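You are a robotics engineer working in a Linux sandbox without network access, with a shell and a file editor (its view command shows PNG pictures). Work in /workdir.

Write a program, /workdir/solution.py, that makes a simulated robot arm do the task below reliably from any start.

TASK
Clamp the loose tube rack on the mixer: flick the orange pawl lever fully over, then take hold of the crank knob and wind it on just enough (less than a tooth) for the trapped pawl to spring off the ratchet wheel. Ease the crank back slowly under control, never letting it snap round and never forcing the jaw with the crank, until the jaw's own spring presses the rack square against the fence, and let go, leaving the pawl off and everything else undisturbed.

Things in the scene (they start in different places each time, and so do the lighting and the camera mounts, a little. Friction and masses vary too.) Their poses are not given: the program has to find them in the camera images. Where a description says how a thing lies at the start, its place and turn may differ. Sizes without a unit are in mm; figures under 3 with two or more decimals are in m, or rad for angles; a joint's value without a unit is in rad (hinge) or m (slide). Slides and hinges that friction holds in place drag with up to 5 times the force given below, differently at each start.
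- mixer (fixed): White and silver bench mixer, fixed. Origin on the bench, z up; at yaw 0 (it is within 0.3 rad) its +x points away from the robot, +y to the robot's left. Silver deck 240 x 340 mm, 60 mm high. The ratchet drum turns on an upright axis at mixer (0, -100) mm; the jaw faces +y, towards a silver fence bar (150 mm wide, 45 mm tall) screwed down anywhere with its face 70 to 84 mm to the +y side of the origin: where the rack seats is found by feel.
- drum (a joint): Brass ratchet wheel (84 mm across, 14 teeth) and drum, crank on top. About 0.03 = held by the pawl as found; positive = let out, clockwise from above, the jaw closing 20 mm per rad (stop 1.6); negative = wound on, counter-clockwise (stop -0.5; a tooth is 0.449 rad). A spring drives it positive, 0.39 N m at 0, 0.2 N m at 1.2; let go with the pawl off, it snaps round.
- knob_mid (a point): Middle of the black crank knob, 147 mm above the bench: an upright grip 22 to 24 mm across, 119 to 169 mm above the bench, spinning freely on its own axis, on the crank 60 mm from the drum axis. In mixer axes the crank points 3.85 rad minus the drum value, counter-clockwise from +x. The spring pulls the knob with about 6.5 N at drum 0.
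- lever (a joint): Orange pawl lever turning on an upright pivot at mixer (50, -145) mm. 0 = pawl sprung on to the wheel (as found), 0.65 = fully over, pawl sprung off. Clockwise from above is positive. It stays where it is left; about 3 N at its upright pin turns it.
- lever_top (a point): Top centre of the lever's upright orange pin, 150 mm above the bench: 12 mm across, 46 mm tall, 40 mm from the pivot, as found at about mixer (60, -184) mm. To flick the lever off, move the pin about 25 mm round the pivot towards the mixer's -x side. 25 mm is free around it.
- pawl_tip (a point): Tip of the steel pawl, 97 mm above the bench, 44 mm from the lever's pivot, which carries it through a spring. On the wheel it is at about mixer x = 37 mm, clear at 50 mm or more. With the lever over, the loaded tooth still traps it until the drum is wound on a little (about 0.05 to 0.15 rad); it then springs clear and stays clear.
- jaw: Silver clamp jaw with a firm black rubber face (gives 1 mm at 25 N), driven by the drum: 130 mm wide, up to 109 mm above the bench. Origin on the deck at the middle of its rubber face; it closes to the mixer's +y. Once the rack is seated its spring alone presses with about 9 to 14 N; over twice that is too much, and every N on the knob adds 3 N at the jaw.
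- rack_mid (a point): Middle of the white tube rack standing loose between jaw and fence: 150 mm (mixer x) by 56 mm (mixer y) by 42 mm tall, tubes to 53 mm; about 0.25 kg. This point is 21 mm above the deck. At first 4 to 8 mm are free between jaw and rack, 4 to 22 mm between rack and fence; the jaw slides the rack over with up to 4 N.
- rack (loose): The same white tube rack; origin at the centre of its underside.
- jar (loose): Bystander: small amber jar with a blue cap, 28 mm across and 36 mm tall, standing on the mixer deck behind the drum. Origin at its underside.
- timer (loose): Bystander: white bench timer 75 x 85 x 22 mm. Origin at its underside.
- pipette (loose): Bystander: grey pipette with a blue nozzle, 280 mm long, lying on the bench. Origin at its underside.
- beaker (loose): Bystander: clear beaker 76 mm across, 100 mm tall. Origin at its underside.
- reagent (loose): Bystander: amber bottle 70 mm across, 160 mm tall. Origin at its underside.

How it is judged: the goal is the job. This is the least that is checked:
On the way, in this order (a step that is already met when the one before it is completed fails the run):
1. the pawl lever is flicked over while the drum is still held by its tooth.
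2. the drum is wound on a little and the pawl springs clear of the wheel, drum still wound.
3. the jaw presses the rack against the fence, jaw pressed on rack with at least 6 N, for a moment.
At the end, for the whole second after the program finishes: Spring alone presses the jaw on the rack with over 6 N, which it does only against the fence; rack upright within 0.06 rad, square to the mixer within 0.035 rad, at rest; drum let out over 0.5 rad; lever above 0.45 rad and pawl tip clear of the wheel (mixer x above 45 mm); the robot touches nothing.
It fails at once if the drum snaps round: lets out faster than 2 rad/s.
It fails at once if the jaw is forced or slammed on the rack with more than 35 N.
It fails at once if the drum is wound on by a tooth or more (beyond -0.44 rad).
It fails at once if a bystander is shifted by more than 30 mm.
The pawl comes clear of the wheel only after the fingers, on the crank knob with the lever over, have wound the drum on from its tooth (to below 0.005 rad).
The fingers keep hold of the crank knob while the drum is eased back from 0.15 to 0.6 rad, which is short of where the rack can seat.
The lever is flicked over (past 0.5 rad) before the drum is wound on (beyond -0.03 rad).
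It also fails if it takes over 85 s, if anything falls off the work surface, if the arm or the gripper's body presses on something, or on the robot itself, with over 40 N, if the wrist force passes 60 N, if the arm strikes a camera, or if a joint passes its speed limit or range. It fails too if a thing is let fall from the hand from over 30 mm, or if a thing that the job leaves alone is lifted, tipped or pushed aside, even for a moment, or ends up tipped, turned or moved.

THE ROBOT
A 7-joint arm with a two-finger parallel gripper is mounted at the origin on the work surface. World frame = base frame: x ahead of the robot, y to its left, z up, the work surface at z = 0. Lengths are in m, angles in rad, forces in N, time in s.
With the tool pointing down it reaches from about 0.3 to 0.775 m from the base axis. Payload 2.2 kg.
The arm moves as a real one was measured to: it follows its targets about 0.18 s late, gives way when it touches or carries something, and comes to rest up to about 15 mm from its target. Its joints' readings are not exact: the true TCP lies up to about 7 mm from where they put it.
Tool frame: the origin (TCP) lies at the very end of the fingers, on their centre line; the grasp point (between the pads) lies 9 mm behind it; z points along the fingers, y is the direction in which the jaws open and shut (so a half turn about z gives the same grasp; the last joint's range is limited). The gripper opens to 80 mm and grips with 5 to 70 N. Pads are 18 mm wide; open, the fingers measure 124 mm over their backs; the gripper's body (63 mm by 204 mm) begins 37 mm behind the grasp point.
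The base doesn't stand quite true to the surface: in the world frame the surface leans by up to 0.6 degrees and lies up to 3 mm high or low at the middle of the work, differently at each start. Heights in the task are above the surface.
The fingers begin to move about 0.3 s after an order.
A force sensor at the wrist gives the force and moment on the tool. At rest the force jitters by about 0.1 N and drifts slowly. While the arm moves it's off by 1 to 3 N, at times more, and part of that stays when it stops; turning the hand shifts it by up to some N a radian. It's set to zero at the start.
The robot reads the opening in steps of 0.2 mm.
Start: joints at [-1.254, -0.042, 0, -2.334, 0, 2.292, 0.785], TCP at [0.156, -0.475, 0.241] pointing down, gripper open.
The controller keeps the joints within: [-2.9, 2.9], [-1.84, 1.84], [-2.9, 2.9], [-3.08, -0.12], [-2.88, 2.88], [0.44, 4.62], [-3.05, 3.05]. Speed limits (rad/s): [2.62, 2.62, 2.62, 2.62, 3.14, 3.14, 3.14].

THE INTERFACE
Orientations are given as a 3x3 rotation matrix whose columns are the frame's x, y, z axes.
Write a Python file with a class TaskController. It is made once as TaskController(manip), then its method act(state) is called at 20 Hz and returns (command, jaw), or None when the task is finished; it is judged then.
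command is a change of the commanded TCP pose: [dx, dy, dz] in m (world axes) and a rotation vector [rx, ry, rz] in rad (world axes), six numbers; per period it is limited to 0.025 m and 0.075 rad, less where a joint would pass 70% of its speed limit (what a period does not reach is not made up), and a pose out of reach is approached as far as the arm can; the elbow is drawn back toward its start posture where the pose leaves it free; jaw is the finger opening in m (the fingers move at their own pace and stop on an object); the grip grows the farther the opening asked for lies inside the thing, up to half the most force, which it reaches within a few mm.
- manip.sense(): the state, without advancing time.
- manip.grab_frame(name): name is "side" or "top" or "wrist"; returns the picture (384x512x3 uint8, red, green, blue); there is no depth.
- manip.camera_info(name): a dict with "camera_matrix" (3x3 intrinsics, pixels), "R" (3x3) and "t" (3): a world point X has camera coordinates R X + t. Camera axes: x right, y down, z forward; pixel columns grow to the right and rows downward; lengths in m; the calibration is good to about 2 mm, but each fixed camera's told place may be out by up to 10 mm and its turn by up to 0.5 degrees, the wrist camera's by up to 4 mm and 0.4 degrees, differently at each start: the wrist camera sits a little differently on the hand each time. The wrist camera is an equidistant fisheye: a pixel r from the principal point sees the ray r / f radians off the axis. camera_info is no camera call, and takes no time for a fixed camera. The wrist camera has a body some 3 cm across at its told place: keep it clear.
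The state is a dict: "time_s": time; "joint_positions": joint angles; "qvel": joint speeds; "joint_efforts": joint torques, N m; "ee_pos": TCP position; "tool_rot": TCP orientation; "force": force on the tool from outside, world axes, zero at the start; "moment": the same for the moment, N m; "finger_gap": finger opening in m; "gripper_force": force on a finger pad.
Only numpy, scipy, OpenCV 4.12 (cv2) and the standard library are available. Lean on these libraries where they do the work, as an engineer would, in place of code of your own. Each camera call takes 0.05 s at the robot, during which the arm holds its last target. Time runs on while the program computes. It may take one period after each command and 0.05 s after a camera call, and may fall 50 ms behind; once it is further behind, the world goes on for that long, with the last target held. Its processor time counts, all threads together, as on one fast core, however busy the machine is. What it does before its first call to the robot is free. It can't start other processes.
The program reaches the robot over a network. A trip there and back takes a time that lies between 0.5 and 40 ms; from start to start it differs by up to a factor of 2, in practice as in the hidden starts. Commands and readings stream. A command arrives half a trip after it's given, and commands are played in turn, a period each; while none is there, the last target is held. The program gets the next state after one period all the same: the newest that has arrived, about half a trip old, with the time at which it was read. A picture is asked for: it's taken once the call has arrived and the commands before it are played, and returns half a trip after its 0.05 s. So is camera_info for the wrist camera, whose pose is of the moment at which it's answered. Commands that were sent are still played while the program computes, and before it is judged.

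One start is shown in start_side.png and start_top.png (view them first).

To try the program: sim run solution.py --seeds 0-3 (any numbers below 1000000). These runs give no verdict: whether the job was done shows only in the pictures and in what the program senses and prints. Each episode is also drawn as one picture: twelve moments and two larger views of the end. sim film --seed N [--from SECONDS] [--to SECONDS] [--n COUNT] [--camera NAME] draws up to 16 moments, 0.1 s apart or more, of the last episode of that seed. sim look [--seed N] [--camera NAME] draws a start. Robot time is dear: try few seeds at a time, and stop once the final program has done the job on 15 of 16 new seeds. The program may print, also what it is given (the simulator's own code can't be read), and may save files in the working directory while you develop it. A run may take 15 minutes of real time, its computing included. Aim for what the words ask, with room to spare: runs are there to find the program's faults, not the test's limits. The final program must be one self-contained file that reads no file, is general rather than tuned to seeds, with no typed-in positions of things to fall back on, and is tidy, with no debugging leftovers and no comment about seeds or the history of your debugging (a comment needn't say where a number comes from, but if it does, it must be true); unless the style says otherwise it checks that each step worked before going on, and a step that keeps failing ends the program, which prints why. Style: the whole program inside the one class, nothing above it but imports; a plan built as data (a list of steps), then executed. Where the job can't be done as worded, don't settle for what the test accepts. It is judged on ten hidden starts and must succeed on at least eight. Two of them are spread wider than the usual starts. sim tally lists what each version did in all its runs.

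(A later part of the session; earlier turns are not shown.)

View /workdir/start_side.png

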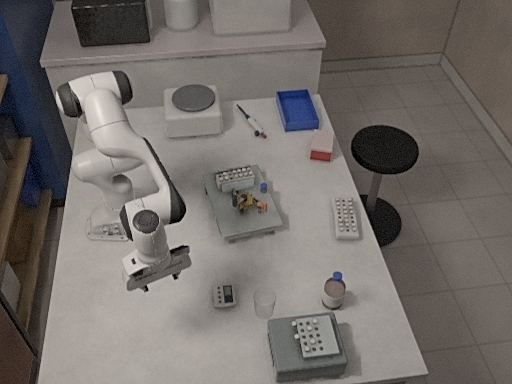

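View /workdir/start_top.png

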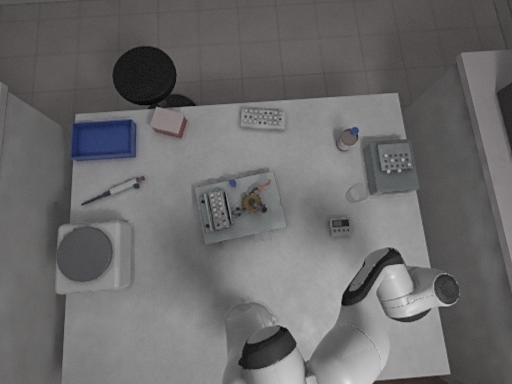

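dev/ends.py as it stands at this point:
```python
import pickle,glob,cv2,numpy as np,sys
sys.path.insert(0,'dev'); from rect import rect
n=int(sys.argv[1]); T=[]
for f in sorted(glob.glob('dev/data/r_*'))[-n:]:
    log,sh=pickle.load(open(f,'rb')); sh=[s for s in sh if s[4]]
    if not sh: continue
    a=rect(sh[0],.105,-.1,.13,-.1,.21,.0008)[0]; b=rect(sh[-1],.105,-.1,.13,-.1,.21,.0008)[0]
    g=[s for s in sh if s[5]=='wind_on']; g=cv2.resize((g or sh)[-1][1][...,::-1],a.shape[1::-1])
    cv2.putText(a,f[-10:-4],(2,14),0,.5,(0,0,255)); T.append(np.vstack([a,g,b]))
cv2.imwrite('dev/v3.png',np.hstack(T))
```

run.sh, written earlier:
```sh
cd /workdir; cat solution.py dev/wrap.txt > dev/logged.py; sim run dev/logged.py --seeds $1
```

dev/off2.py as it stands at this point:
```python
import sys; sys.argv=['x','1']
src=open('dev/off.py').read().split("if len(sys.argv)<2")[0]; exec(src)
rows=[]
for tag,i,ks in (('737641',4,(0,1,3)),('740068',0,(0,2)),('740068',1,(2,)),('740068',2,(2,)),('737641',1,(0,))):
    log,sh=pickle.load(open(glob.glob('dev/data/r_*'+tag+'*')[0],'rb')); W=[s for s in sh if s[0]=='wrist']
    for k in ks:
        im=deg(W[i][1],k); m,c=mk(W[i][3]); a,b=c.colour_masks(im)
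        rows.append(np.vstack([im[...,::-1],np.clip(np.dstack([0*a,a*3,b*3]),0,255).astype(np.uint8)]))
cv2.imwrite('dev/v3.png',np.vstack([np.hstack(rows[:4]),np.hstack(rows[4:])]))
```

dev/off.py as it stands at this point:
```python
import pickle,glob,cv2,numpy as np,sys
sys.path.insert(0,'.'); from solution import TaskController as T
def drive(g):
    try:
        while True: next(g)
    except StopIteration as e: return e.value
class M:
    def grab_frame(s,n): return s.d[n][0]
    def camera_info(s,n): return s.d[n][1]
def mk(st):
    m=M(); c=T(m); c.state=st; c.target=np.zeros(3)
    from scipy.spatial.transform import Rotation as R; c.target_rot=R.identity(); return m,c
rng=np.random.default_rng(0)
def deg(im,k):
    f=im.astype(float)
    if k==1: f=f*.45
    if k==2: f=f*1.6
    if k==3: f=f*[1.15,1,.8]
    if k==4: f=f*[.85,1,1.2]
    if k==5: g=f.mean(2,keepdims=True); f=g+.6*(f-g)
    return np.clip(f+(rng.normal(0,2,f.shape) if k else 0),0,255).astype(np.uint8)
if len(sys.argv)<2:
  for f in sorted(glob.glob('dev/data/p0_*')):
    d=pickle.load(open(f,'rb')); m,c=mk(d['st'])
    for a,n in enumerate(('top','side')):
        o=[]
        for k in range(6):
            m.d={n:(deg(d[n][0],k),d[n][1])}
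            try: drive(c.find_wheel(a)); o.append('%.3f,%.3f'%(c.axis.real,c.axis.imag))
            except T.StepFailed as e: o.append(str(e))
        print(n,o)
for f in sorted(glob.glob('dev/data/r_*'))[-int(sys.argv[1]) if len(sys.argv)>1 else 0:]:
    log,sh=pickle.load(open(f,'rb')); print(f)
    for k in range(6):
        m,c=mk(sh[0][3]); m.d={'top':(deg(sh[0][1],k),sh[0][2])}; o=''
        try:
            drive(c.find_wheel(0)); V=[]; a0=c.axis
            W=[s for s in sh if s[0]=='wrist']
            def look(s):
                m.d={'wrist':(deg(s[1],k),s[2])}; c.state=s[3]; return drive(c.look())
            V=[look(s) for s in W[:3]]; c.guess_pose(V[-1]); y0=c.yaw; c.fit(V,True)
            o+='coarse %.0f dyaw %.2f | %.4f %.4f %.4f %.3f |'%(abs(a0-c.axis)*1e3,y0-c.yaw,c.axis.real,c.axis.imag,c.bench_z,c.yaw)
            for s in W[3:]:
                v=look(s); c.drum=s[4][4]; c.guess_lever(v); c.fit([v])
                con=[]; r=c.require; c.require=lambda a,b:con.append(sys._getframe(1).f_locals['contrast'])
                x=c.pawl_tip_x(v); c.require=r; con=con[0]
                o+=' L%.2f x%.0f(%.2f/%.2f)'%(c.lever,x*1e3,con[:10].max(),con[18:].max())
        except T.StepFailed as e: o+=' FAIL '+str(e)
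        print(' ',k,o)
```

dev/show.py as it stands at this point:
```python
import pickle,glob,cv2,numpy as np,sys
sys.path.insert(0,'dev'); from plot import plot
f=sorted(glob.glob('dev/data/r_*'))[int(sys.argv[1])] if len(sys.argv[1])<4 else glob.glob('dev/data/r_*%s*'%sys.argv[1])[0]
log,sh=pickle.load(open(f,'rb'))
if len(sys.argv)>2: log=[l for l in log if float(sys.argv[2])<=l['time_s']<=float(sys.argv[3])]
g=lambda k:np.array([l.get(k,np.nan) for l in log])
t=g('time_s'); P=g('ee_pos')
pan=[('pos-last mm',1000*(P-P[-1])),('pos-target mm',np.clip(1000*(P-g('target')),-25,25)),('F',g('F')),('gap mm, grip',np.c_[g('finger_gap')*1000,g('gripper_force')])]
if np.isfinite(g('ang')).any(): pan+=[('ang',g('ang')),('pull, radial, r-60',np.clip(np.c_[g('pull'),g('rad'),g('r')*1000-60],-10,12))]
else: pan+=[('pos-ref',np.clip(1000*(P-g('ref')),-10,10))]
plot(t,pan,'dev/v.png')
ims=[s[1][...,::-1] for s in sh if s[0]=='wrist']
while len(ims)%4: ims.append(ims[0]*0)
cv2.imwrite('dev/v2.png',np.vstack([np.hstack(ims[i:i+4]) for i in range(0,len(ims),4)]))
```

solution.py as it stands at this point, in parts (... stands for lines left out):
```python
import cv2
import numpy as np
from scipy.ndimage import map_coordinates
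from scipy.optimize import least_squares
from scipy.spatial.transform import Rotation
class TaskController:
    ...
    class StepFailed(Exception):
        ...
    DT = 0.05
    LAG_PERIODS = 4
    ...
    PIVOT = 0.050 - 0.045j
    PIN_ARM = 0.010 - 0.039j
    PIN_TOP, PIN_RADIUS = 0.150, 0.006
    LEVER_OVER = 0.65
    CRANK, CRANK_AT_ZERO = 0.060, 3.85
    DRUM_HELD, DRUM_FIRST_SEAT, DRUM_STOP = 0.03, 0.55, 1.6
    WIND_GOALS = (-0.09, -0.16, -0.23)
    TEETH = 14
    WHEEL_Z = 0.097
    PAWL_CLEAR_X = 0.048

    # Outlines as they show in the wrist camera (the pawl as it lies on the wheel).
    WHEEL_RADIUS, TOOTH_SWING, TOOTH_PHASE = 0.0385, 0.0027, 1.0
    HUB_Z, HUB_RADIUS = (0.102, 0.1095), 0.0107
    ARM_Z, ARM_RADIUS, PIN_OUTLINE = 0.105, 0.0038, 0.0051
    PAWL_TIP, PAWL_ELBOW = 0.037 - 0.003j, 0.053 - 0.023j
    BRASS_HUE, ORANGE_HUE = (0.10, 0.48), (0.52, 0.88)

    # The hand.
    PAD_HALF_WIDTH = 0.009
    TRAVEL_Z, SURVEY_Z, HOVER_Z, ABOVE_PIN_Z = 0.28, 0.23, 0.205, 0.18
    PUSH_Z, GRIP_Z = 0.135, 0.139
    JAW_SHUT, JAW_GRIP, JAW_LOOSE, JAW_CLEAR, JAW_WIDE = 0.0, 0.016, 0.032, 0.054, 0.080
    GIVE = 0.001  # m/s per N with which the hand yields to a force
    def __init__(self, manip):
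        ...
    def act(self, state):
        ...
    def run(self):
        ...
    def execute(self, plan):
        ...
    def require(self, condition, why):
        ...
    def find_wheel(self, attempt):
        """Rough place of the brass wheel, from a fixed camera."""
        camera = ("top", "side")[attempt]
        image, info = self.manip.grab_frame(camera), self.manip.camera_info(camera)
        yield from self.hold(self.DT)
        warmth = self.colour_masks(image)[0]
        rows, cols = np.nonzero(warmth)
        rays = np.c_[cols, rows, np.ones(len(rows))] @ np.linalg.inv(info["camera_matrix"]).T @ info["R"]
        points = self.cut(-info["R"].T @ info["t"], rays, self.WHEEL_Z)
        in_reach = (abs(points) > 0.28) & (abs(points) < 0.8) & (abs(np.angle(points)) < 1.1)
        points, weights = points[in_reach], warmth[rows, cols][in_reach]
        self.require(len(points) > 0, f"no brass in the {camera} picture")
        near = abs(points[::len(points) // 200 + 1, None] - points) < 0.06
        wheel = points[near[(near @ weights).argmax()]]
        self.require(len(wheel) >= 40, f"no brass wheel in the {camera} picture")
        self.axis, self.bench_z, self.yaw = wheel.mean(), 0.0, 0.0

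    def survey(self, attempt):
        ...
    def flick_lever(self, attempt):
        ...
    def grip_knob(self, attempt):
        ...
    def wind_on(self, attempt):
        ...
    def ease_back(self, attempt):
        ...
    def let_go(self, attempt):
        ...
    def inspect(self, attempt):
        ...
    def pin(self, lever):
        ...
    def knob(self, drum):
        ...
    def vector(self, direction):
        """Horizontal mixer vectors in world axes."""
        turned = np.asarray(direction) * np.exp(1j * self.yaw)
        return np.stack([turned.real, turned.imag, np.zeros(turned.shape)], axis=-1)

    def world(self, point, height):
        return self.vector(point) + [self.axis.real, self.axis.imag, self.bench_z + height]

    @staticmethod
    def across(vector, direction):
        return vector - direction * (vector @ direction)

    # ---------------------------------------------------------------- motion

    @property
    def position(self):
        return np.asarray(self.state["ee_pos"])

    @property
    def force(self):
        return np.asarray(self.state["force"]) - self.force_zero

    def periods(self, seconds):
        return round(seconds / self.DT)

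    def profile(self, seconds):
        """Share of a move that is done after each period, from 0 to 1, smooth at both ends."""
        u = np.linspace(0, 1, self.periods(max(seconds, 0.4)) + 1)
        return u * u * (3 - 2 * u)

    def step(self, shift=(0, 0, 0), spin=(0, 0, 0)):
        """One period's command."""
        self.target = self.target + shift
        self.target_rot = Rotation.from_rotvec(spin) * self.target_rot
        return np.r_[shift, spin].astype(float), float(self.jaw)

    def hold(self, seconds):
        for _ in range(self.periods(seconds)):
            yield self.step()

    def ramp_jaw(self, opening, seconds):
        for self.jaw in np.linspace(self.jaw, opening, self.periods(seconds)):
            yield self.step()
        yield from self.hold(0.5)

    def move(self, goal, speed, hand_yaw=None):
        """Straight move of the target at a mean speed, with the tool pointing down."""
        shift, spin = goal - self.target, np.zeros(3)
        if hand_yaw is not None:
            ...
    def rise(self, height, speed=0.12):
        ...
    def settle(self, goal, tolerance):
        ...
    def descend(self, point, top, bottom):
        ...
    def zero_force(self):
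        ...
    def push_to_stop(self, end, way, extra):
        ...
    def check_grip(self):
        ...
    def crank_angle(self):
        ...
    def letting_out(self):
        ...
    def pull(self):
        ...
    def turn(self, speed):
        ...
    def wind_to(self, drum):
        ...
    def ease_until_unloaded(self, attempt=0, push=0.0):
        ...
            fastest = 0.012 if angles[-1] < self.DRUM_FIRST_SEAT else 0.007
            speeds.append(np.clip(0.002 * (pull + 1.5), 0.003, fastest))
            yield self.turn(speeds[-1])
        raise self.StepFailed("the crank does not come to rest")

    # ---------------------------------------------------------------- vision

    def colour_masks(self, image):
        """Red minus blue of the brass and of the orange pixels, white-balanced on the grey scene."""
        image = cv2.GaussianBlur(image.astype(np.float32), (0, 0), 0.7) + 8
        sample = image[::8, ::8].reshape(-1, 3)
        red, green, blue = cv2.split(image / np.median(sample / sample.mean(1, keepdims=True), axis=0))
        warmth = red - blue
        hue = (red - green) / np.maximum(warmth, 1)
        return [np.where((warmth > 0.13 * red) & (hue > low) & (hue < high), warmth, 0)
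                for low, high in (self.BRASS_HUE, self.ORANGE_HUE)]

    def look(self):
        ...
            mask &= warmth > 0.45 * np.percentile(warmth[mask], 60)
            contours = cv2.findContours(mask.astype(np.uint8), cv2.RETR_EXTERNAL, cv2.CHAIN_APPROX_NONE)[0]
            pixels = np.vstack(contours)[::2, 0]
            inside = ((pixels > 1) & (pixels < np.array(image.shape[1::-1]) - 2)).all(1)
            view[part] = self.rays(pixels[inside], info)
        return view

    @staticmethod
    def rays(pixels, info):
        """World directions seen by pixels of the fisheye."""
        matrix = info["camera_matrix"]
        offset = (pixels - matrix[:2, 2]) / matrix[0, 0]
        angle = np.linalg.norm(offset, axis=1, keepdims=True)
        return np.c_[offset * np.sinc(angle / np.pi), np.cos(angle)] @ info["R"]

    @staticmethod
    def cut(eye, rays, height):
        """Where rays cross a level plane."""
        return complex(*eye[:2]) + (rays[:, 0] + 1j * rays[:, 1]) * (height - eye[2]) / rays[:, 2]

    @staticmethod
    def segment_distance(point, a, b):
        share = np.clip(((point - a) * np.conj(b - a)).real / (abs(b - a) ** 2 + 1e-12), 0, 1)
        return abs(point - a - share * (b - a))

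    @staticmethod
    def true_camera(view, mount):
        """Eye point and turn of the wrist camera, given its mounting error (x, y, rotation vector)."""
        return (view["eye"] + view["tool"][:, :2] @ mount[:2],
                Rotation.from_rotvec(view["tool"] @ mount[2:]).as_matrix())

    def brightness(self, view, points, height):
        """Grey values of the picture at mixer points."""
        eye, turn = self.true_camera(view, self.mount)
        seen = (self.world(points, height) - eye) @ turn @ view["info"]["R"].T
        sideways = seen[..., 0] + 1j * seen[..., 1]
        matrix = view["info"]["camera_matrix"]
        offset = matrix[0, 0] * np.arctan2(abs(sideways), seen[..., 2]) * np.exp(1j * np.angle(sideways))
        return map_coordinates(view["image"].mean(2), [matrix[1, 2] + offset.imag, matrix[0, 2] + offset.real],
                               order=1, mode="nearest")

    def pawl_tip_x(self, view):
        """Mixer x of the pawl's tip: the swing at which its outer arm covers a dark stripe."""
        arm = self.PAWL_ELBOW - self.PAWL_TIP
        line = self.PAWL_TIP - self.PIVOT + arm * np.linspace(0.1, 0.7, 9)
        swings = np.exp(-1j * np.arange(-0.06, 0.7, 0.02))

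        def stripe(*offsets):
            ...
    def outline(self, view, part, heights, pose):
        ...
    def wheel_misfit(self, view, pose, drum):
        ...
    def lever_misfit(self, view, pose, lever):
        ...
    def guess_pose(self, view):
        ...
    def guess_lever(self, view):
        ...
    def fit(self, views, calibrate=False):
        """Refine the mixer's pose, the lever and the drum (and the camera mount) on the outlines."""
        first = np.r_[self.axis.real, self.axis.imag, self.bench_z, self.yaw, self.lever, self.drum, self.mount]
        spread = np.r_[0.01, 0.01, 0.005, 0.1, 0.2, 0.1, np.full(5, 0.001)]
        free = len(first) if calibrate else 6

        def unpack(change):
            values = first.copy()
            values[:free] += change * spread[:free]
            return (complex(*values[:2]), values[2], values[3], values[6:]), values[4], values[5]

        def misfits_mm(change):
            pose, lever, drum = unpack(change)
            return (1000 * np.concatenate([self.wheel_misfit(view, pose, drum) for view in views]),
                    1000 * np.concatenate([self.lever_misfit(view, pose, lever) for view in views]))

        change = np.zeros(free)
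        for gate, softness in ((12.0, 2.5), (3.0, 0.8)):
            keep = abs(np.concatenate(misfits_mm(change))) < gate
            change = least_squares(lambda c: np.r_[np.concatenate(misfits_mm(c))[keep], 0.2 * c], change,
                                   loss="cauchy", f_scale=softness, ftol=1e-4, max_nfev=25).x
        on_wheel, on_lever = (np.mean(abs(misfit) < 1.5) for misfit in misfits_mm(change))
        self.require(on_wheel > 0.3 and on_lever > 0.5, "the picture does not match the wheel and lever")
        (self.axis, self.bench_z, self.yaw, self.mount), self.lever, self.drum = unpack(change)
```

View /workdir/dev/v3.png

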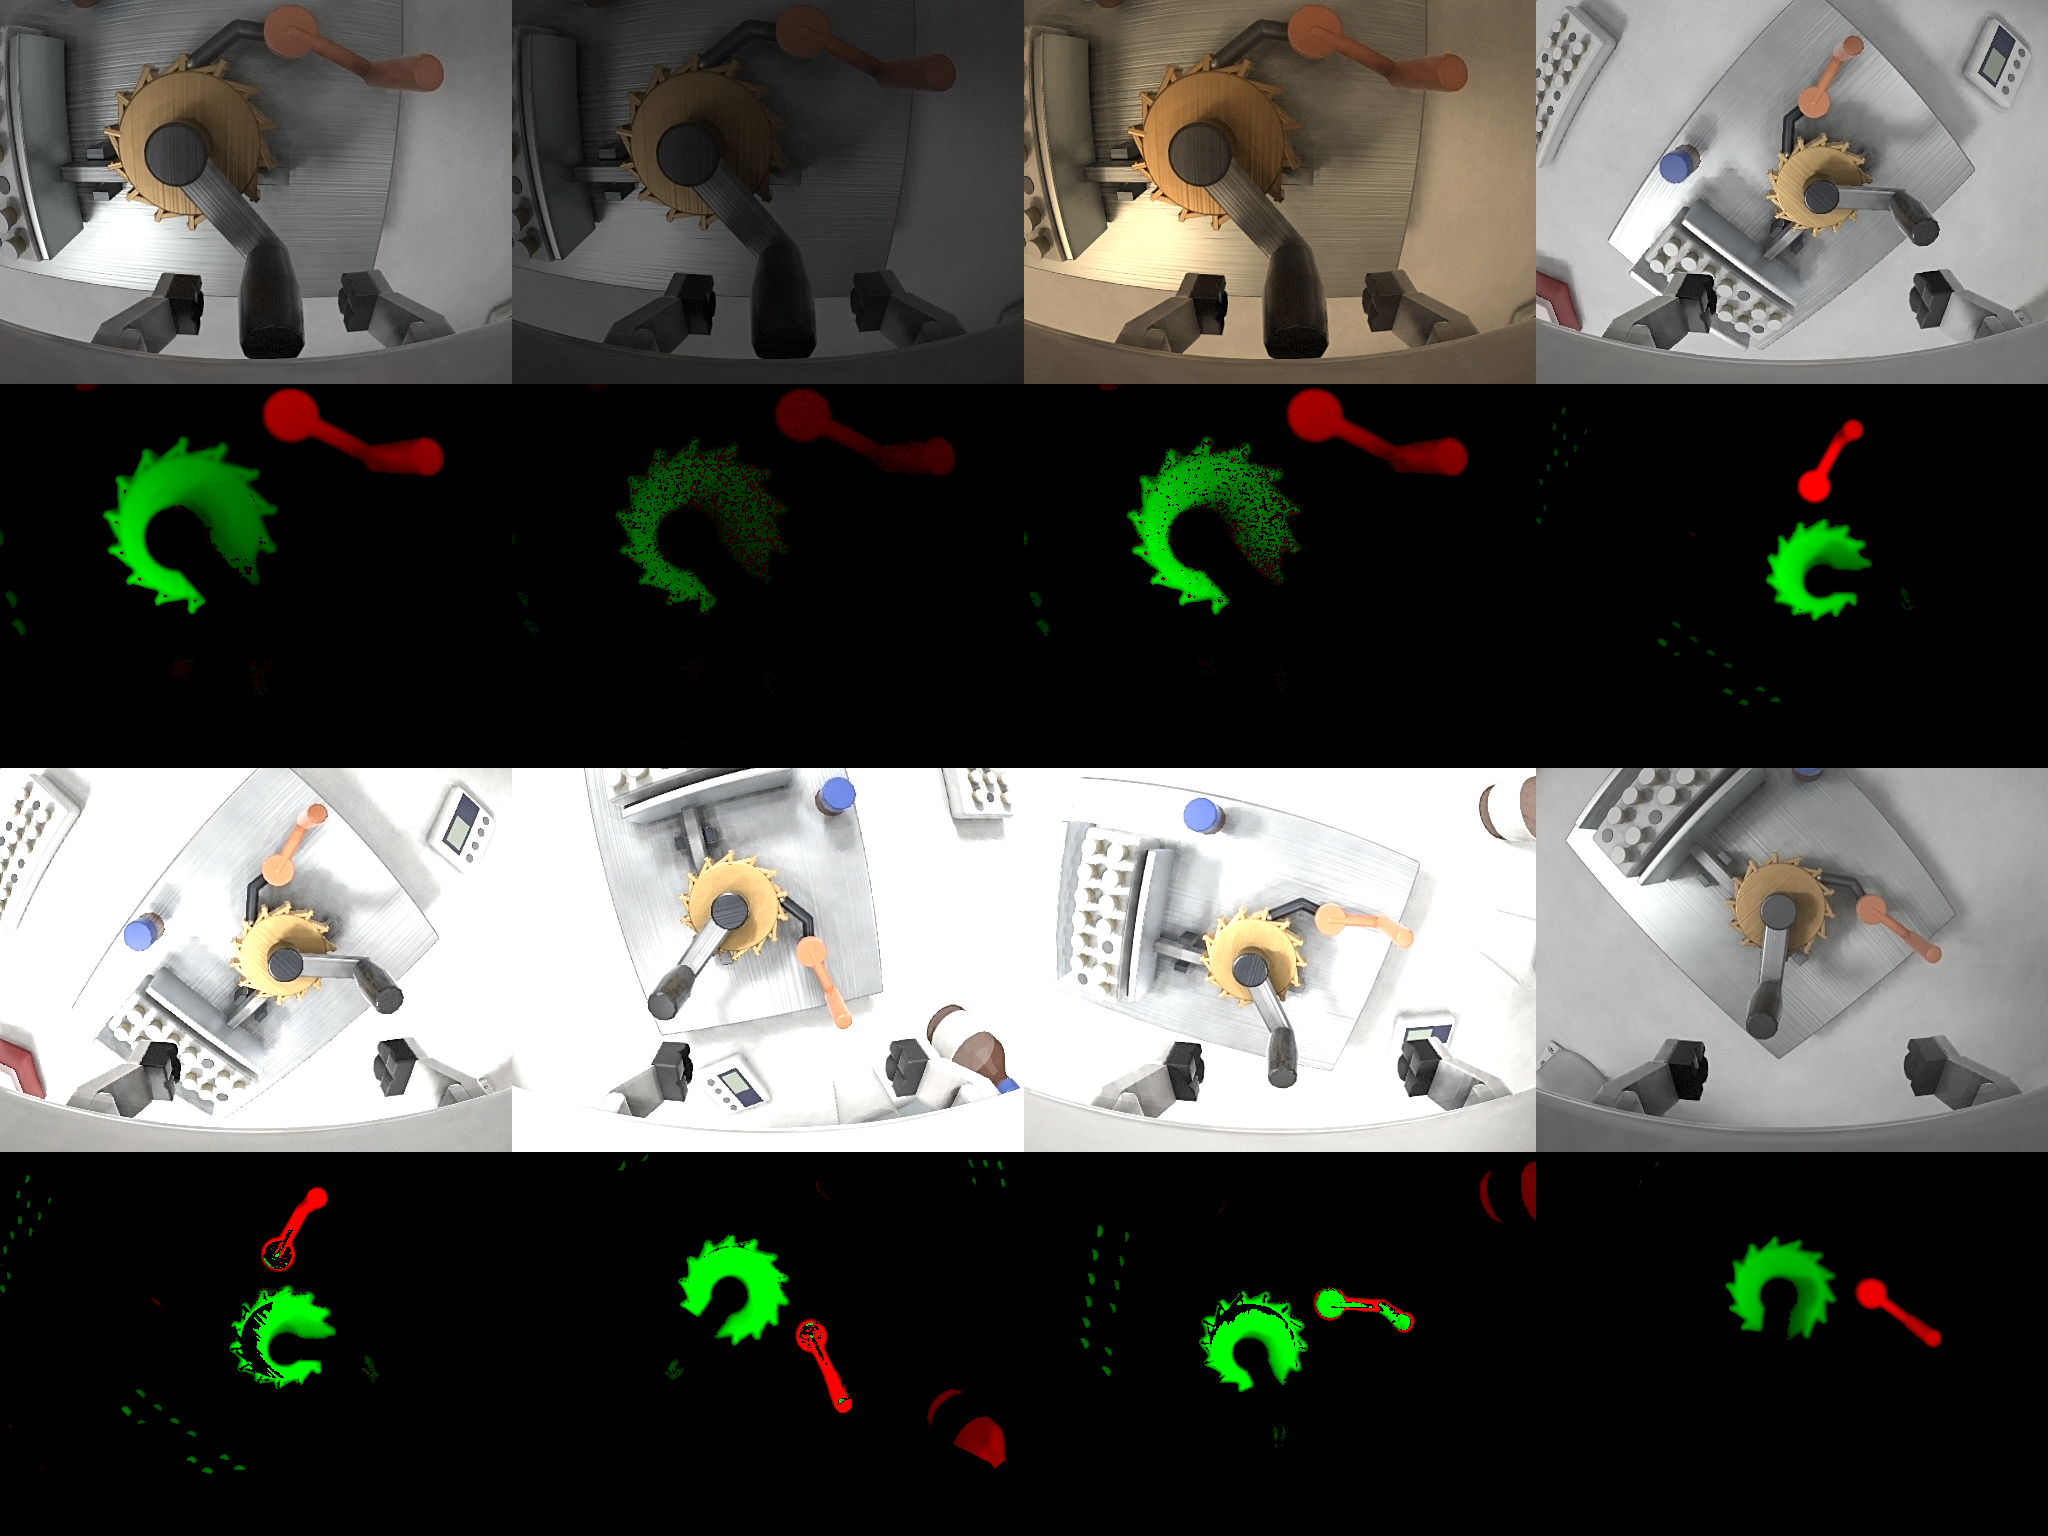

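```bash
cd /workdir; python3 - <<'E'
s=open('solution.py').read()
a=s.index("    def colour_masks"); b=s.index("    @staticmethod\n    def rays")
s=s[:a]+'''    @staticmethod
    def warmth(image, reddest):
        """Red minus blue of the pixels whose hue lies between yellow (0) and `reddest` (1 is red)."""
        image = cv2.GaussianBlur(image.astype(np.float32), (0, 0), 0.7) + 8
        sample = image[::8, ::8].reshape(-1, 3)
        white = np.median(sample / sample.mean(1, keepdims=True), axis=0)
        red, green, blue = cv2.split(image / white)
        warmth = red - blue
        hue = (red - green) / np.maximum(warmth, 1)
        return warmth * ((warmth > np.maximum(0.13 * red, 8)) & (hue > -0.15) & (hue < reddest))

    def look(self):
        """A wrist picture with the hand at rest, and the rays of the wheel's and the lever's outlines."""
        yield from self.hold(0.4)
        image, info = self.manip.grab_frame("wrist"), self.manip.camera_info("wrist")
        view = {"image": image, "info": info, "eye": -info["R"].T @ info["t"],
                "tool": np.asarray(self.state["tool_rot"])}
        yield self.step()
        warmth = self.warmth(image, self.ORANGE_HUE)
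        warmth *= warmth > 0.45 * cv2.dilate(warmth, np.ones((9, 9)))
        _, labels, stats, centres = cv2.connectedComponentsWithStats((warmth > 0).astype(np.uint8))
        places = self.cut(view["eye"], self.rays(centres, info), self.WHEEL_Z)
        weights = np.bincount(labels.ravel(), warmth.ravel() ** 2)
        wheel = places[(weights * (abs(places - self.axis) < 0.08)).argmax()]
        for part, inner, outer in (("wheel", 0.0, 0.045), ("lever", 0.05, 0.15)):
            weight = weights * (abs(places - wheel) >= inner) * (abs(places - wheel) < outer)
            self.require(weight.max() > 0 and stats[weight.argmax(), cv2.CC_STAT_AREA] > 150,
                         f"the {part} is not in the wrist picture")
            mask = (weight > 0.15 * weight.max())[labels].astype(np.uint8)
            pixels = np.vstack(cv2.findContours(mask, cv2.RETR_EXTERNAL, cv2.CHAIN_APPROX_NONE)[0])[::2, 0]
            inside = ((pixels > 1) & (pixels < np.array(image.shape[1::-1]) - 2)).all(1)
            view[part] = self.rays(pixels[inside], info)
        return view

'''+s[b:]
s=s.replace("self.colour_masks(image)[0]","self.warmth(image, self.BRASS_HUE)").replace("BRASS_HUE, ORANGE_HUE = (0.10, 0.48), (0.52, 0.88)","BRASS_HUE, ORANGE_HUE = 0.58, 0.9  # the reddest that each may look")
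open('solution.py','w').write(s)
s=open('dev/off.py').read()
s=s.replace("o+=' L%.2f","p=c.axis,c.bench_z,c.yaw,c.mount; o+=' q%.2f/%.2f'%(np.mean(abs(c.wheel_misfit(v,p,c.drum))<.0015),np.mean(abs(c.lever_misfit(v,p,c.lever))<.0015))\n                o+=' L%.2f").replace("W[3:]:","W[3:7]:")
open('dev/off.py','w').write(s)
E
python3 dev/off.py
```

```text
top ['0.474,0.119', '0.472,0.122', '0.475,0.119', '0.474,0.120', '0.475,0.118', '0.475,0.120']
side ['0.490,0.081', '0.499,0.079', '0.490,0.084', '0.490,0.080', '0.489,0.082', '0.492,0.077']
top ['0.517,-0.137', '0.519,-0.134', '0.517,-0.138', '0.517,-0.137', '0.517,-0.137', '0.518,-0.136']
side ['0.521,-0.135', '0.522,-0.135', '0.512,-0.145', '0.518,-0.140', '0.522,-0.137', '0.522,-0.143']
top ['0.606,-0.114', '0.608,-0.112', '0.606,-0.114', '0.607,-0.113', '0.606,-0.113', '0.606,-0.112']
side ['0.611,-0.129', '0.614,-0.130', '0.605,-0.137', '0.612,-0.128', '0.613,-0.129', '0.615,-0.140']
top ['0.484,-0.157', '0.485,-0.156', '0.485,-0.158', '0.484,-0.157', '0.484,-0.158', '0.486,-0.157']
side ['0.470,-0.162', '0.472,-0.163', '0.470,-0.164', '0.470,-0.162', '0.470,-0.162', '0.473,-0.170']
dev/data/r_1799219520055.pkl
  0 coarse 10 dyaw -0.00 | 0.4776 -0.1642 0.0050 -0.307 | q0.54/1.00 L0.63 x38(1.95/0.98) q0.56/1.00 L0.64 x36(2.07/0.99) q0.57/1.00 L0.65 x56(1.11/2.30) q0.57/1.00 L0.65 x56(1.11/2.21)
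  1 coarse 12 dyaw -0.01 | 0.4775 -0.1642 0.0047 -0.306 | q0.52/1.00 L0.63 x36(1.81/0.99) q0.53/1.00 L0.63 x36(1.89/1.00) q0.53/1.00 L0.64 x54(1.10/2.04) q0.52/1.00 L0.64 x56(1.09/2.05)
  2 coarse 10 dyaw -0.01 | 0.4775 -0.1646 0.0046 -0.307 | q0.53/1.00 L0.63 x38(2.04/0.99) q0.51/1.00 L0.64 x36(2.16/0.99) q0.51/1.00 L0.64 x54(1.13/2.37) q0.34/1.00 L0.64 x56(1.09/2.31)
  3 coarse 10 dyaw 0.00 | 0.4775 -0.1641 0.0049 -0.307 | q0.53/1.00 L0.63 x38(1.98/0.99) q0.55/1.00 L0.64 x36(2.08/0.99) q0.56/1.00 L0.64 x56(1.12/2.28) q0.56/1.00 L0.64 x56(1.11/2.33)
  4 coarse 10 dyaw -0.00 | 0.4775 -0.1643 0.0052 -0.305 | q0.54/1.00 L0.64 x38(1.94/0.98) q0.56/1.00 L0.64 x36(2.08/0.99) q0.57/1.00 L0.65 x56(1.11/2.36) q0.56/1.00 L0.65 x56(1.11/2.21)
  5 coarse 12 dyaw -0.00 | 0.4774 -0.1644 0.0042 -0.306 | q0.54/1.00 L0.63 x38(1.97/0.98) q0.55/1.00 L0.64 x36(2.07/0.99) q0.55/1.00 L0.64 x56(1.12/2.34) q0.57/1.00 L0.64 x56(1.11/2.32)
dev/data/r_1799219737641.pkl
  0 coarse 21 dyaw -0.01 | 0.4841 0.1006 0.0026 0.257 | q0.56/1.00 L0.63 x35(1.40/0.98) q0.55/1.00 L0.64 x35(1.51/1.00) q0.56/1.00 L0.64 x56(1.08/1.70) q0.57/1.00 L0.64 x57(1.03/1.43)
  1 coarse 24 dyaw -0.01 | 0.4842 0.1006 0.0022 0.256 | q0.48/0.98 L0.63 x35(1.36/0.99) q0.48/1.00 L0.62 x35(1.45/1.00) q0.50/1.00 L0.63 x56(1.06/1.62) q0.53/1.00 L0.64 x58(1.03/1.40)
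  2 coarse 21 dyaw -0.01 | 0.4843 0.1006 0.0019 0.253 | q0.47/1.00 L0.62 x35(1.34/0.98) q0.53/1.00 L0.64 x35(1.56/1.00) q0.50/1.00 L0.63 x56(1.08/1.78) q0.51/1.00 L0.64 x58(1.03/1.46)
  3 coarse 22 dyaw -0.01 | 0.4840 0.1006 0.0023 0.256 | q0.55/1.00 L0.63 x35(1.44/0.98) q0.54/1.00 L0.64 x35(1.54/1.00) q0.54/1.00 L0.64 x56(1.09/1.72) q0.55/1.00 L0.64 x58(1.04/1.46)
  4  FAIL the picture does not match the wheel and lever
  5 coarse 23 dyaw -0.01 | 0.4844 0.1006 0.0013 0.253 | q0.51/0.92 L0.63 x35(1.39/0.98) q0.51/1.00 L0.63 x35(1.54/0.99) q0.52/1.00 L0.63 x54(1.08/1.72) q0.53/0.99 L0.63 x58(1.04/1.48)
dev/data/r_1799219738043.pkl
  0 coarse 1 dyaw -0.01 | 0.6071 -0.1148 0.0022 0.031 | q0.55/1.00 L0.63 x35(2.39/1.00) q0.54/1.00 L0.64 x35(2.43/1.00) q0.56/1.00 L0.64 x54(1.02/3.14) q0.55/1.00 L0.63 x55(1.02/2.44)
  1 coarse 4 dyaw -0.01 | 0.6071 -0.1147 0.0021 0.029 | q0.53/1.00 L0.63 x35(2.19/1.00) q0.53/1.00 L0.64 x35(2.29/1.01) q0.53/1.00 L0.64 x54(1.02/2.70) q0.52/1.00 L0.64 x55(1.02/2.31)
  2 coarse 2 dyaw -0.01 | 0.6070 -0.1149 0.0033 0.032 | q0.52/0.98 L0.64 x35(2.39/1.00) q0.54/1.00 L0.65 x36(2.44/1.00) q0.54/1.00 L0.65 x54(1.00/2.66) q0.53/1.00 L0.65 x55(1.02/2.51)
  3 coarse 2 dyaw -0.01 | 0.6071 -0.1147 0.0020 0.030 | q0.53/1.00 L0.63 x35(2.42/1.00) q0.53/1.00 L0.63 x35(2.41/1.00) q0.56/1.00 L0.64 x54(1.02/3.10) q0.55/1.00 L0.64 x55(1.02/2.44)
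  4 coarse 1 dyaw -0.01 | 0.6070 -0.1147 0.0023 0.030 | q0.56/1.00 L0.63 x35(2.35/1.01) q0.55/1.00 L0.64 x35(2.38/1.00) q0.56/1.00 L0.64 x54(1.01/3.03) q0.57/1.00 L0.63 x55(1.02/2.45)
  5 coarse 3 dyaw -0.01 | 0.6070 -0.1148 0.0015 0.032 | q0.54/1.00 L0.63 x35(2.33/1.00) q0.54/1.00 L0.64 x35(2.53/1.00) q0.54/1.00 L0.64 x54(1.01/3.01) q0.54/1.00 L0.63 x55(1.02/2.40)
dev/data/r_1799219740068.pkl
  0 coarse 12 dyaw -0.02 | 0.5082 -0.1453 0.0007 -0.264 | q0.57/1.00 L0.64 x37(2.01/1.01) q0.57/1.00 L0.64 x37(2.12/0.99) q0.57/1.00 L0.65 x56(1.02/2.57) q0.57/1.00 L0.64 x57(0.97/2.30)
  1 coarse 15 dyaw -0.02 | 0.5082 -0.1453 0.0005 -0.264 | q0.56/1.00 L0.64 x37(1.85/1.01) q0.54/1.00 L0.64 x37(1.95/1.00) q0.56/1.00 L0.65 x56(1.02/2.35) q0.56/1.00 L0.64 x57(0.98/2.08)
  2 coarse 12 dyaw -0.02 | 0.5080 -0.1455 0.0016 -0.259 | q0.40/1.00 L0.64 x38(2.00/1.01) FAIL the picture does not match the wheel and lever
  3 coarse 13 dyaw -0.02 | 0.5081 -0.1453 0.0004 -0.263 | q0.55/1.00 L0.64 x37(2.00/1.01) q0.56/1.00 L0.64 x37(2.10/0.99) q0.57/1.00 L0.65 x56(1.02/2.61) q0.56/1.00 L0.64 x57(0.98/2.32)
  4 coarse 12 dyaw -0.02 | 0.5082 -0.1452 0.0009 -0.265 | q0.58/1.00 L0.64 x37(2.03/1.01) q0.58/1.00 L0.64 x37(2.12/1.00) q0.57/1.00 L0.65 x56(1.01/2.58) q0.58/1.00 L0.64 x57(0.97/2.28)
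  5 coarse 14 dyaw -0.02 | 0.5081 -0.1453 0.0004 -0.263 | q0.56/1.00 L0.64 x37(2.02/1.01) q0.57/1.00 L0.64 x37(2.10/1.00) q0.58/1.00 L0.65 x56(1.01/2.57) q0.56/1.00 L0.64 x57(0.98/2.27)
```

```bash
cd /workdir; python3 - <<'E'
s=open('solution.py').read()
s=s.replace("""        return warmth * ((warmth > np.maximum(0.13 * red, 8)) & (hue > -0.15) & (hue < reddest))""","""        glare = image[..., 2] > 235
        return warmth * ((warmth > np.maximum(0.13 * red, 8)) & (hue > -0.15) & (hue < reddest) & ~glare)""").replace("on_wheel > 0.3 ","on_wheel > 0.25 ")
open('solution.py','w').write(s)
E
python3 dev/off.py | grep -c FAIL;  python3 dev/off.py | grep FAIL; bash dev/run.sh 10-13 | grep -v "^seed.*drawn"; python3 dev/ends.py 4
```

View /workdir/dev/v3.png

```text
1
  2 coarse 12 dyaw -0.02 | 0.5080 -0.1455 0.0014 -0.260 | q0.39/1.00 L0.64 x38(2.02/1.01) FAIL the picture does not match the wheel and lever
seed 10: ran (46.49 s)
  peaks (forces smoothed over 0.04 s; joint_speed as a share of its limit): {'wrist_N': 12.99, 'joint_speed': 0.44}
  printed:
    0.0 find_wheel 0
    0.1 survey 0
       t 7.8 fit xy 0.5598 -0.1218 z 0.0007 yaw -0.229 lever -0.011 drum 0.035  [ 3.8  3.3 -5.7  0.5  0.3] [0.58 0.99]
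    7.8 flick_lever 0
       t 19.5 fit xy 0.5600 -0.1215 z 0.0015 yaw -0.225 lever 0.638 drum 0.040   [0.57 1.  ]
    19.5 grip_knob 0
       t 23.9 fit xy 0.5602 -0.1197 z 0.0026 yaw -0.222 lever 0.633 drum 0.042   [0.57 1.  ]
    28.0 wind_on 0
       t 31.7 fit xy 0.5604 -0.1200 z 0.0027 yaw -0.222 lever 0.639 drum -0.103 hand -0.118  [0.58 1.  ]
       pawl x 55.3
    31.7 ease_back 0
    40.1 let_go 0
    44.2 inspect 0
       t 45.2 fit xy 0.5598 -0.1210 z 0.0016 yaw -0.226 lever 0.637 drum 0.843   [0.56 1.  ]
       pawl x 56.1
    Done: the rack is clamped and the pawl is off.
       flick_lever maxF 13.1
       grip_knob maxF 3.1
       wind_on maxF 7.9 ang -0.118..0.042 maxrate 0.01 pull -0.9..7.6 gap 21.5..21.5
       ease_back maxF 8.1 ang -0.119..0.837 maxrate 0.23 pull 0.1..7.4 gap 21.5..21.5
       let_go maxF 1.8 ang 0.838..0.856 maxrate 0.07 pull -0.7..-0.1 gap 21.5..32.0
    /workdir/dev/data/r_1799219887708.pkl
seed 11: ran (52.21 s)
  peaks (forces smoothed over 0.04 s; joint_speed as a share of its limit): {'wrist_N': 14.27, 'joint_speed': 0.44}
  printed:
    0.0 find_wheel 0
    0.1 survey 0
       t 8.0 fit xy 0.4824 0.0013 z -0.0020 yaw -0.257 lever -0.007 drum 0.032  [  5.3  -1.7   2.2  -3.8 -45. ] [0.57 0.98]
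    8.0 flick_lever 0
       t 20.3 fit xy 0.4827 0.0032 z -0.0014 yaw -0.254 lever 0.640 drum 0.039   [0.56 0.98]
    20.3 grip_knob 0
       t 24.7 fit xy 0.4829 0.0052 z -0.0005 yaw -0.251 lever 0.642 drum 0.043   [0.57 1.  ]
    28.9 wind_on 0
       t 32.5 fit xy 0.4829 0.0049 z -0.0004 yaw -0.251 lever 0.647 drum -0.105 hand -0.113  [0.58 1.  ]
       pawl x 55.3
    32.5 ease_back 0
    45.6 let_go 0
    49.8 inspect 0
       t 50.9 fit xy 0.4831 0.0027 z -0.0012 yaw -0.256 lever 0.638 drum 1.386   [0.58 0.98]
       pawl x 56.1
    Done: the rack is clamped and the pawl is off.
       flick_lever maxF 14.1
       grip_knob maxF 0.9
       wind_on maxF 7.6 ang -0.112..0.043 maxrate 0.01 pull 0.2..7.5 gap 21.5..21.5
       ease_back maxF 9.2 ang -0.113..1.407 maxrate 0.22 pull 0.0..7.4 gap 21.5..21.5
       let_go maxF 1.0 ang 1.404..1.410 maxrate 0.02 pull -0.3..0.2 gap 21.5..32.0
    /workdir/dev/data/r_1799219893161.pkl
seed 12: ran (48.45 s)
  peaks (forces smoothed over 0.04 s; joint_speed as a share of its limit): {'wrist_N': 16.5, 'joint_speed': 0.45}
  printed:
    0.0 find_wheel 0
    0.1 survey 0
       t 8.3 fit xy 0.5592 0.0300 z 0.0067 yaw -0.216 lever -0.009 drum 0.031  [ 1.7  1.  -5.2 -7.6 -0.5] [0.59 0.94]
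    8.3 flick_lever 0
       t 20.6 fit xy 0.5594 0.0299 z 0.0071 yaw -0.210 lever 0.634 drum 0.038   [0.56 0.91]
    20.6 grip_knob 0
       t 25.0 fit xy 0.5595 0.0315 z 0.0081 yaw -0.207 lever 0.645 drum 0.041   [0.56 1.  ]
    29.3 wind_on 0
       t 32.8 fit xy 0.5598 0.0313 z 0.0081 yaw -0.208 lever 0.647 drum -0.101 hand -0.115  [0.58 1.  ]
       pawl x 55.3
    32.8 ease_back 0
    42.0 let_go 0
    46.1 inspect 0
       t 47.1 fit xy 0.5591 0.0305 z 0.0074 yaw -0.214 lever 0.635 drum 0.909   [0.56 0.91]
       pawl x 57.0
    Done: the rack is clamped and the pawl is off.
       flick_lever maxF 16.9
       grip_knob maxF 1.4
       wind_on maxF 7.2 ang -0.114..0.041 maxrate 0.01 pull -0.4..7.0 gap 21.5..21.5
       ease_back maxF 7.9 ang -0.115..0.900 maxrate 0.24 pull 0.2..7.0 gap 21.5..21.5
       let_go maxF 1.9 ang 0.901..0.907 maxrate 0.03 pull -0.4..0.0 gap 21.5..32.0
    /workdir/dev/data/r_1799219886650.pkl
seed 13: ran (52.41 s)
  peaks (forces smoothed over 0.04 s; joint_speed as a share of its limit): {'wrist_N': 13.74, 'joint_speed': 0.44}
  printed:
    0.0 find_wheel 0
    0.1 survey 0
       t 8.5 fit xy 0.6044 0.0647 z 0.0044 yaw -0.161 lever -0.002 drum 0.036  [ 1.8 -0.7 -0.4 -3.6 -0.1] [0.57 1.  ]
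    8.5 flick_lever 0
       t 20.3 fit xy 0.6045 0.0648 z 0.0050 yaw -0.161 lever 0.637 drum 0.033   [0.55 1.  ]
    20.3 grip_knob 0
       t 24.7 fit xy 0.6041 0.0666 z 0.0061 yaw -0.156 lever 0.646 drum 0.041   [0.56 1.  ]
    28.7 wind_on 0
       t 32.4 fit xy 0.6043 0.0663 z 0.0061 yaw -0.155 lever 0.650 drum -0.105 hand -0.116  [0.56 1.  ]
       pawl x 53.5
    32.4 ease_back 0
    45.9 let_go 0
    50.0 inspect 0
       t 51.1 fit xy 0.6041 0.0653 z 0.0054 yaw -0.160 lever 0.643 drum 1.397   [0.57 1.  ]
       pawl x 57.0
    Done: the rack is clamped and the pawl is off.
       flick_lever maxF 13.9
       grip_knob maxF 1.4
       wind_on maxF 7.4 ang -0.117..0.042 maxrate 0.02 pull -0.4..7.3 gap 21.5..21.5
       ease_back maxF 8.0 ang -0.117..1.379 maxrate 0.24 pull 0.0..7.2 gap 21.5..21.5
       let_go maxF 1.2 ang 1.376..1.383 maxrate 0.03 pull -0.4..-0.0 gap 21.5..32.0
    /workdir/dev/data/r_1799219890607.pkl
4 run
```

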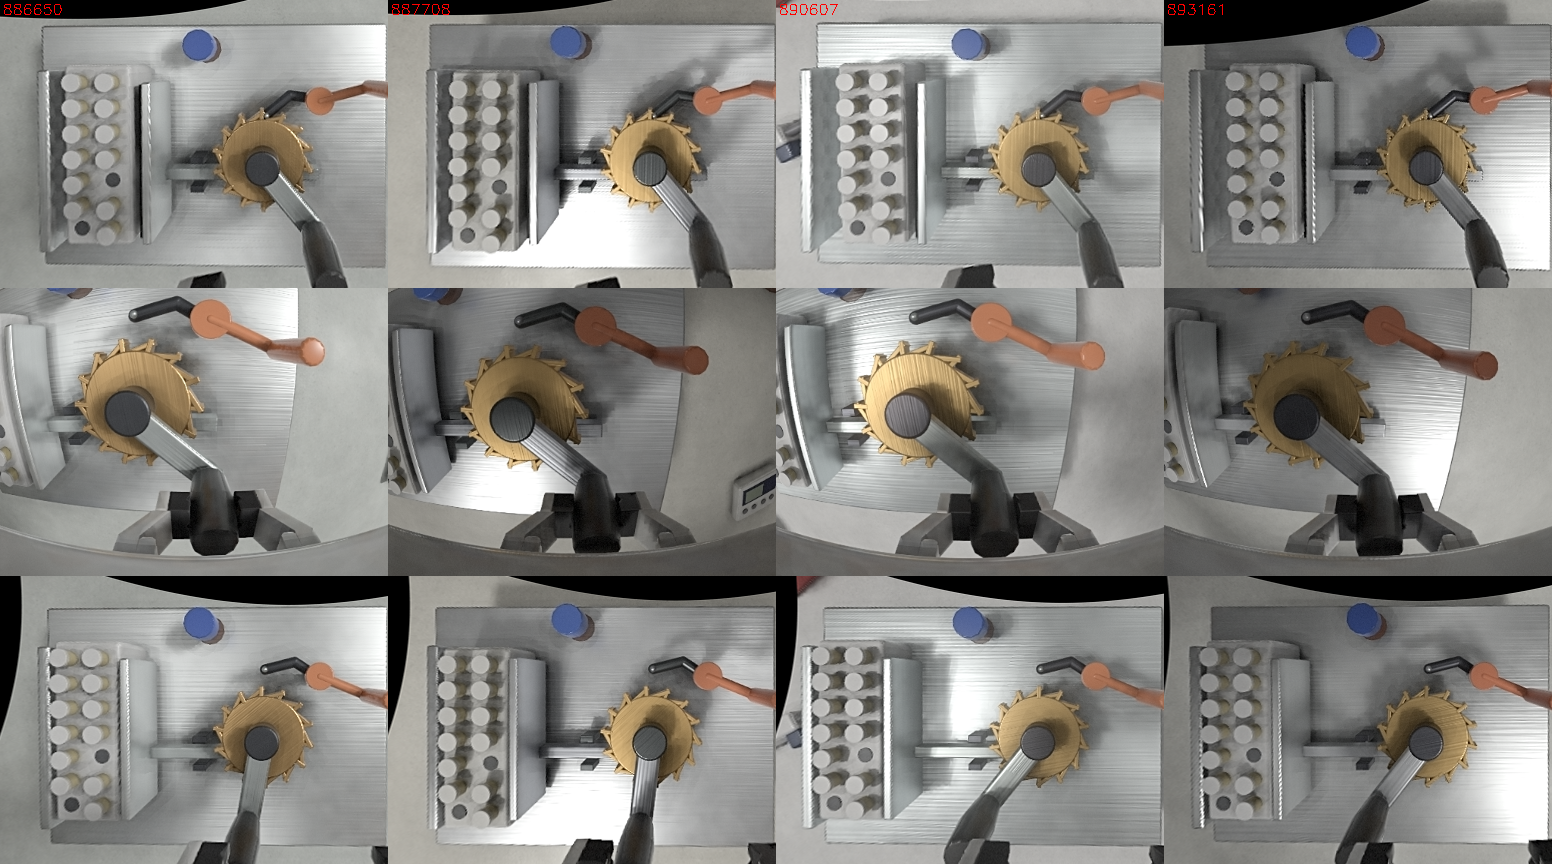

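```bash
cd /workdir; python3 - <<'E'
s=open('solution.py').read()
old=s[s.index("            change = least_squares("):s.index("        on_wheel, on_lever")]
new='''            change = least_squares(residuals, change, args=(keep, softness), ftol=1e-4, max_nfev=25).x
'''
s=s.replace(old,new).replace('''        change = np.zeros(free)
''','''        def residuals(change, keep, softness):
            """Misfits with their outliers softened, and a pull towards the first estimate."""
            return np.r_[softness * np.arcsinh(np.concatenate(misfits_mm(change))[keep] / softness), change]

        change = np.zeros(free)
''').replace("((12.0, 2.5), (3.0, 0.8))","((12.0, 1.5), (2.5, 0.6))")
open('solution.py','w').write(s)
E
cat > dev/off3.py <<'E'
import sys; sys.argv=['x','1']
exec(open('dev/off.py').read().split("if len(sys.argv)<2")[0])
np.set_printoptions(precision=1,suppress=True,linewidth=200)
for f in sorted(glob.glob('dev/data/r_*')):
    log,sh=pickle.load(open(f,'rb'))
    m,c=mk(sh[0][3]); m.d={'top':sh[0][1:3]}; drive(c.find_wheel(0)); W=[s for s in sh if s[0]=='wrist']
    def look(s):
        m.d={'wrist':s[1:3]}; c.state=s[3]; return drive(c.look())
    V=[look(s) for s in W[:3]]; c.guess_pose(V[-1]); c.fit(V,True); a,z,y=c.axis,c.bench_z,c.yaw
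    o=[]
    for s in W[:5]:
        v=look(s); c.guess_lever(v); c.fit([v]); o.append(np.array([(c.axis-a).real,(c.axis-a).imag,c.bench_z-z,c.yaw-y])*1e3)
    mv=[]
    for s in W[:3]:
        i=np.searchsorted([l['time_s'] for l in log],s[3]['time_s']); mv.append(np.linalg.norm(log[i+2]['ee_pos']-log[i]['ee_pos'])*1e3)
    print(f[-10:-4],'%.3f'%y,c.mount*1e3,*o,'moved',np.array(mv))
E
python3 dev/off3.py; python3 dev/off.py 8| grep FAIL; python3 dev/show.py 893161
```

View /workdir/dev/v2.png

```text
520055 -0.307 [ 3.4  0.5 -0.4  0.8 -0.1] [ 0.4  0.1  0.7 -4.5] [-0.3 -0.1 -1.   4.5] [-0.  -0.1  0.1  0.6] [ 0.4 -0.6  0.2 -0.1] [0.7 1.4 1.5 5.9] moved [0.5 0.2 0.2]
737641 0.256 [ 3.2  4.4 -1.   0.7 -0.2] [ 0.  -0.1  0.3 -0.6] [ 0.  -0.3 -0.8  1.8] [-0.   0.2  0.2 -1.5] [ 0.4  0.6  0.1 -1.3] [-0.1  2.2  1.2  4.7] moved [0.4 0.1 0.4]
738043 0.030 [ 1.5  1.6 -0.7  0.2 -0.1] [ 0.1 -0.4  0.5  1.2] [-0.  -0.3 -0.8  3.3] [-0.   0.4  0.2 -4.5] [ 0.2  0.5  0.6 -0.7] [0.4 1.9 1.8 4.4] moved [1.1 0.4 0.4]
740068 -0.266 [ 4.1  0.6 -0.1  0.8 -0.1] [ 0.1 -0.2  0.4 -0.2] [-0.2 -0.3 -0.8  3.6] [ 0.1  0.3  0.  -3.7] [ 0.2 -0.1  0.3  1.8] [0.4 1.9 1.2 6.2] moved [0.8 0.3 0.2]
886650 -0.217 [ 0.2  1.9 -0.6 -0.2 -0.1] [ 0.1 -0.2  0.2  1. ] [-0.1 -0.  -0.7  4.1] [-0.   0.1  0.4 -3.7] [ 0.1 -0.2  1.   5.4] [-0.2  1.2  2.1  7.2] moved [0.7 0.3 0.3]
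887708 -0.228 [ 3.7  4.2 -1.1  0.8 -0.2] [ 0.2 -0.2  0.2 -0.9] [-0.1 -0.2 -0.9  3.6] [-0.1  0.2  0.3 -3.3] [0.2 0.3 0.8 1.8] [0.3 1.9 1.9 4.9] moved [0.8 0.3 0.3]
890607 -0.162 [ 1.  -0.6  0.1  0.   0. ] [ 0.1 -0.2 -0.1  0.6] [ 0.   0.  -0.5  1.9] [-0.1  0.1  0.1 -4.9] [ 0.   0.   1.  -0.1] [-0.6  1.8  2.   4.8] moved [1.2 1.  0.4]
893161 -0.303 [ 4.7  0.   0.2  0.8 -0.2] [-0.  -0.2  0.1  1. ] [ 0.1 -0.2 -0.4  1. ] [-0.2  0.4 -0.3 -0.8] [0.3 0.5 0.6 3.4] [0.3 2.7 1.6 6.1] moved [0.7 0.1 0.7]
  2 coarse 12 dyaw -0.02 | 0.5081 -0.1454 0.0009 -0.263 | q0.37/1.00 L0.64 x36(2.13/1.01) FAIL the picture does not match the wheel and lever
```

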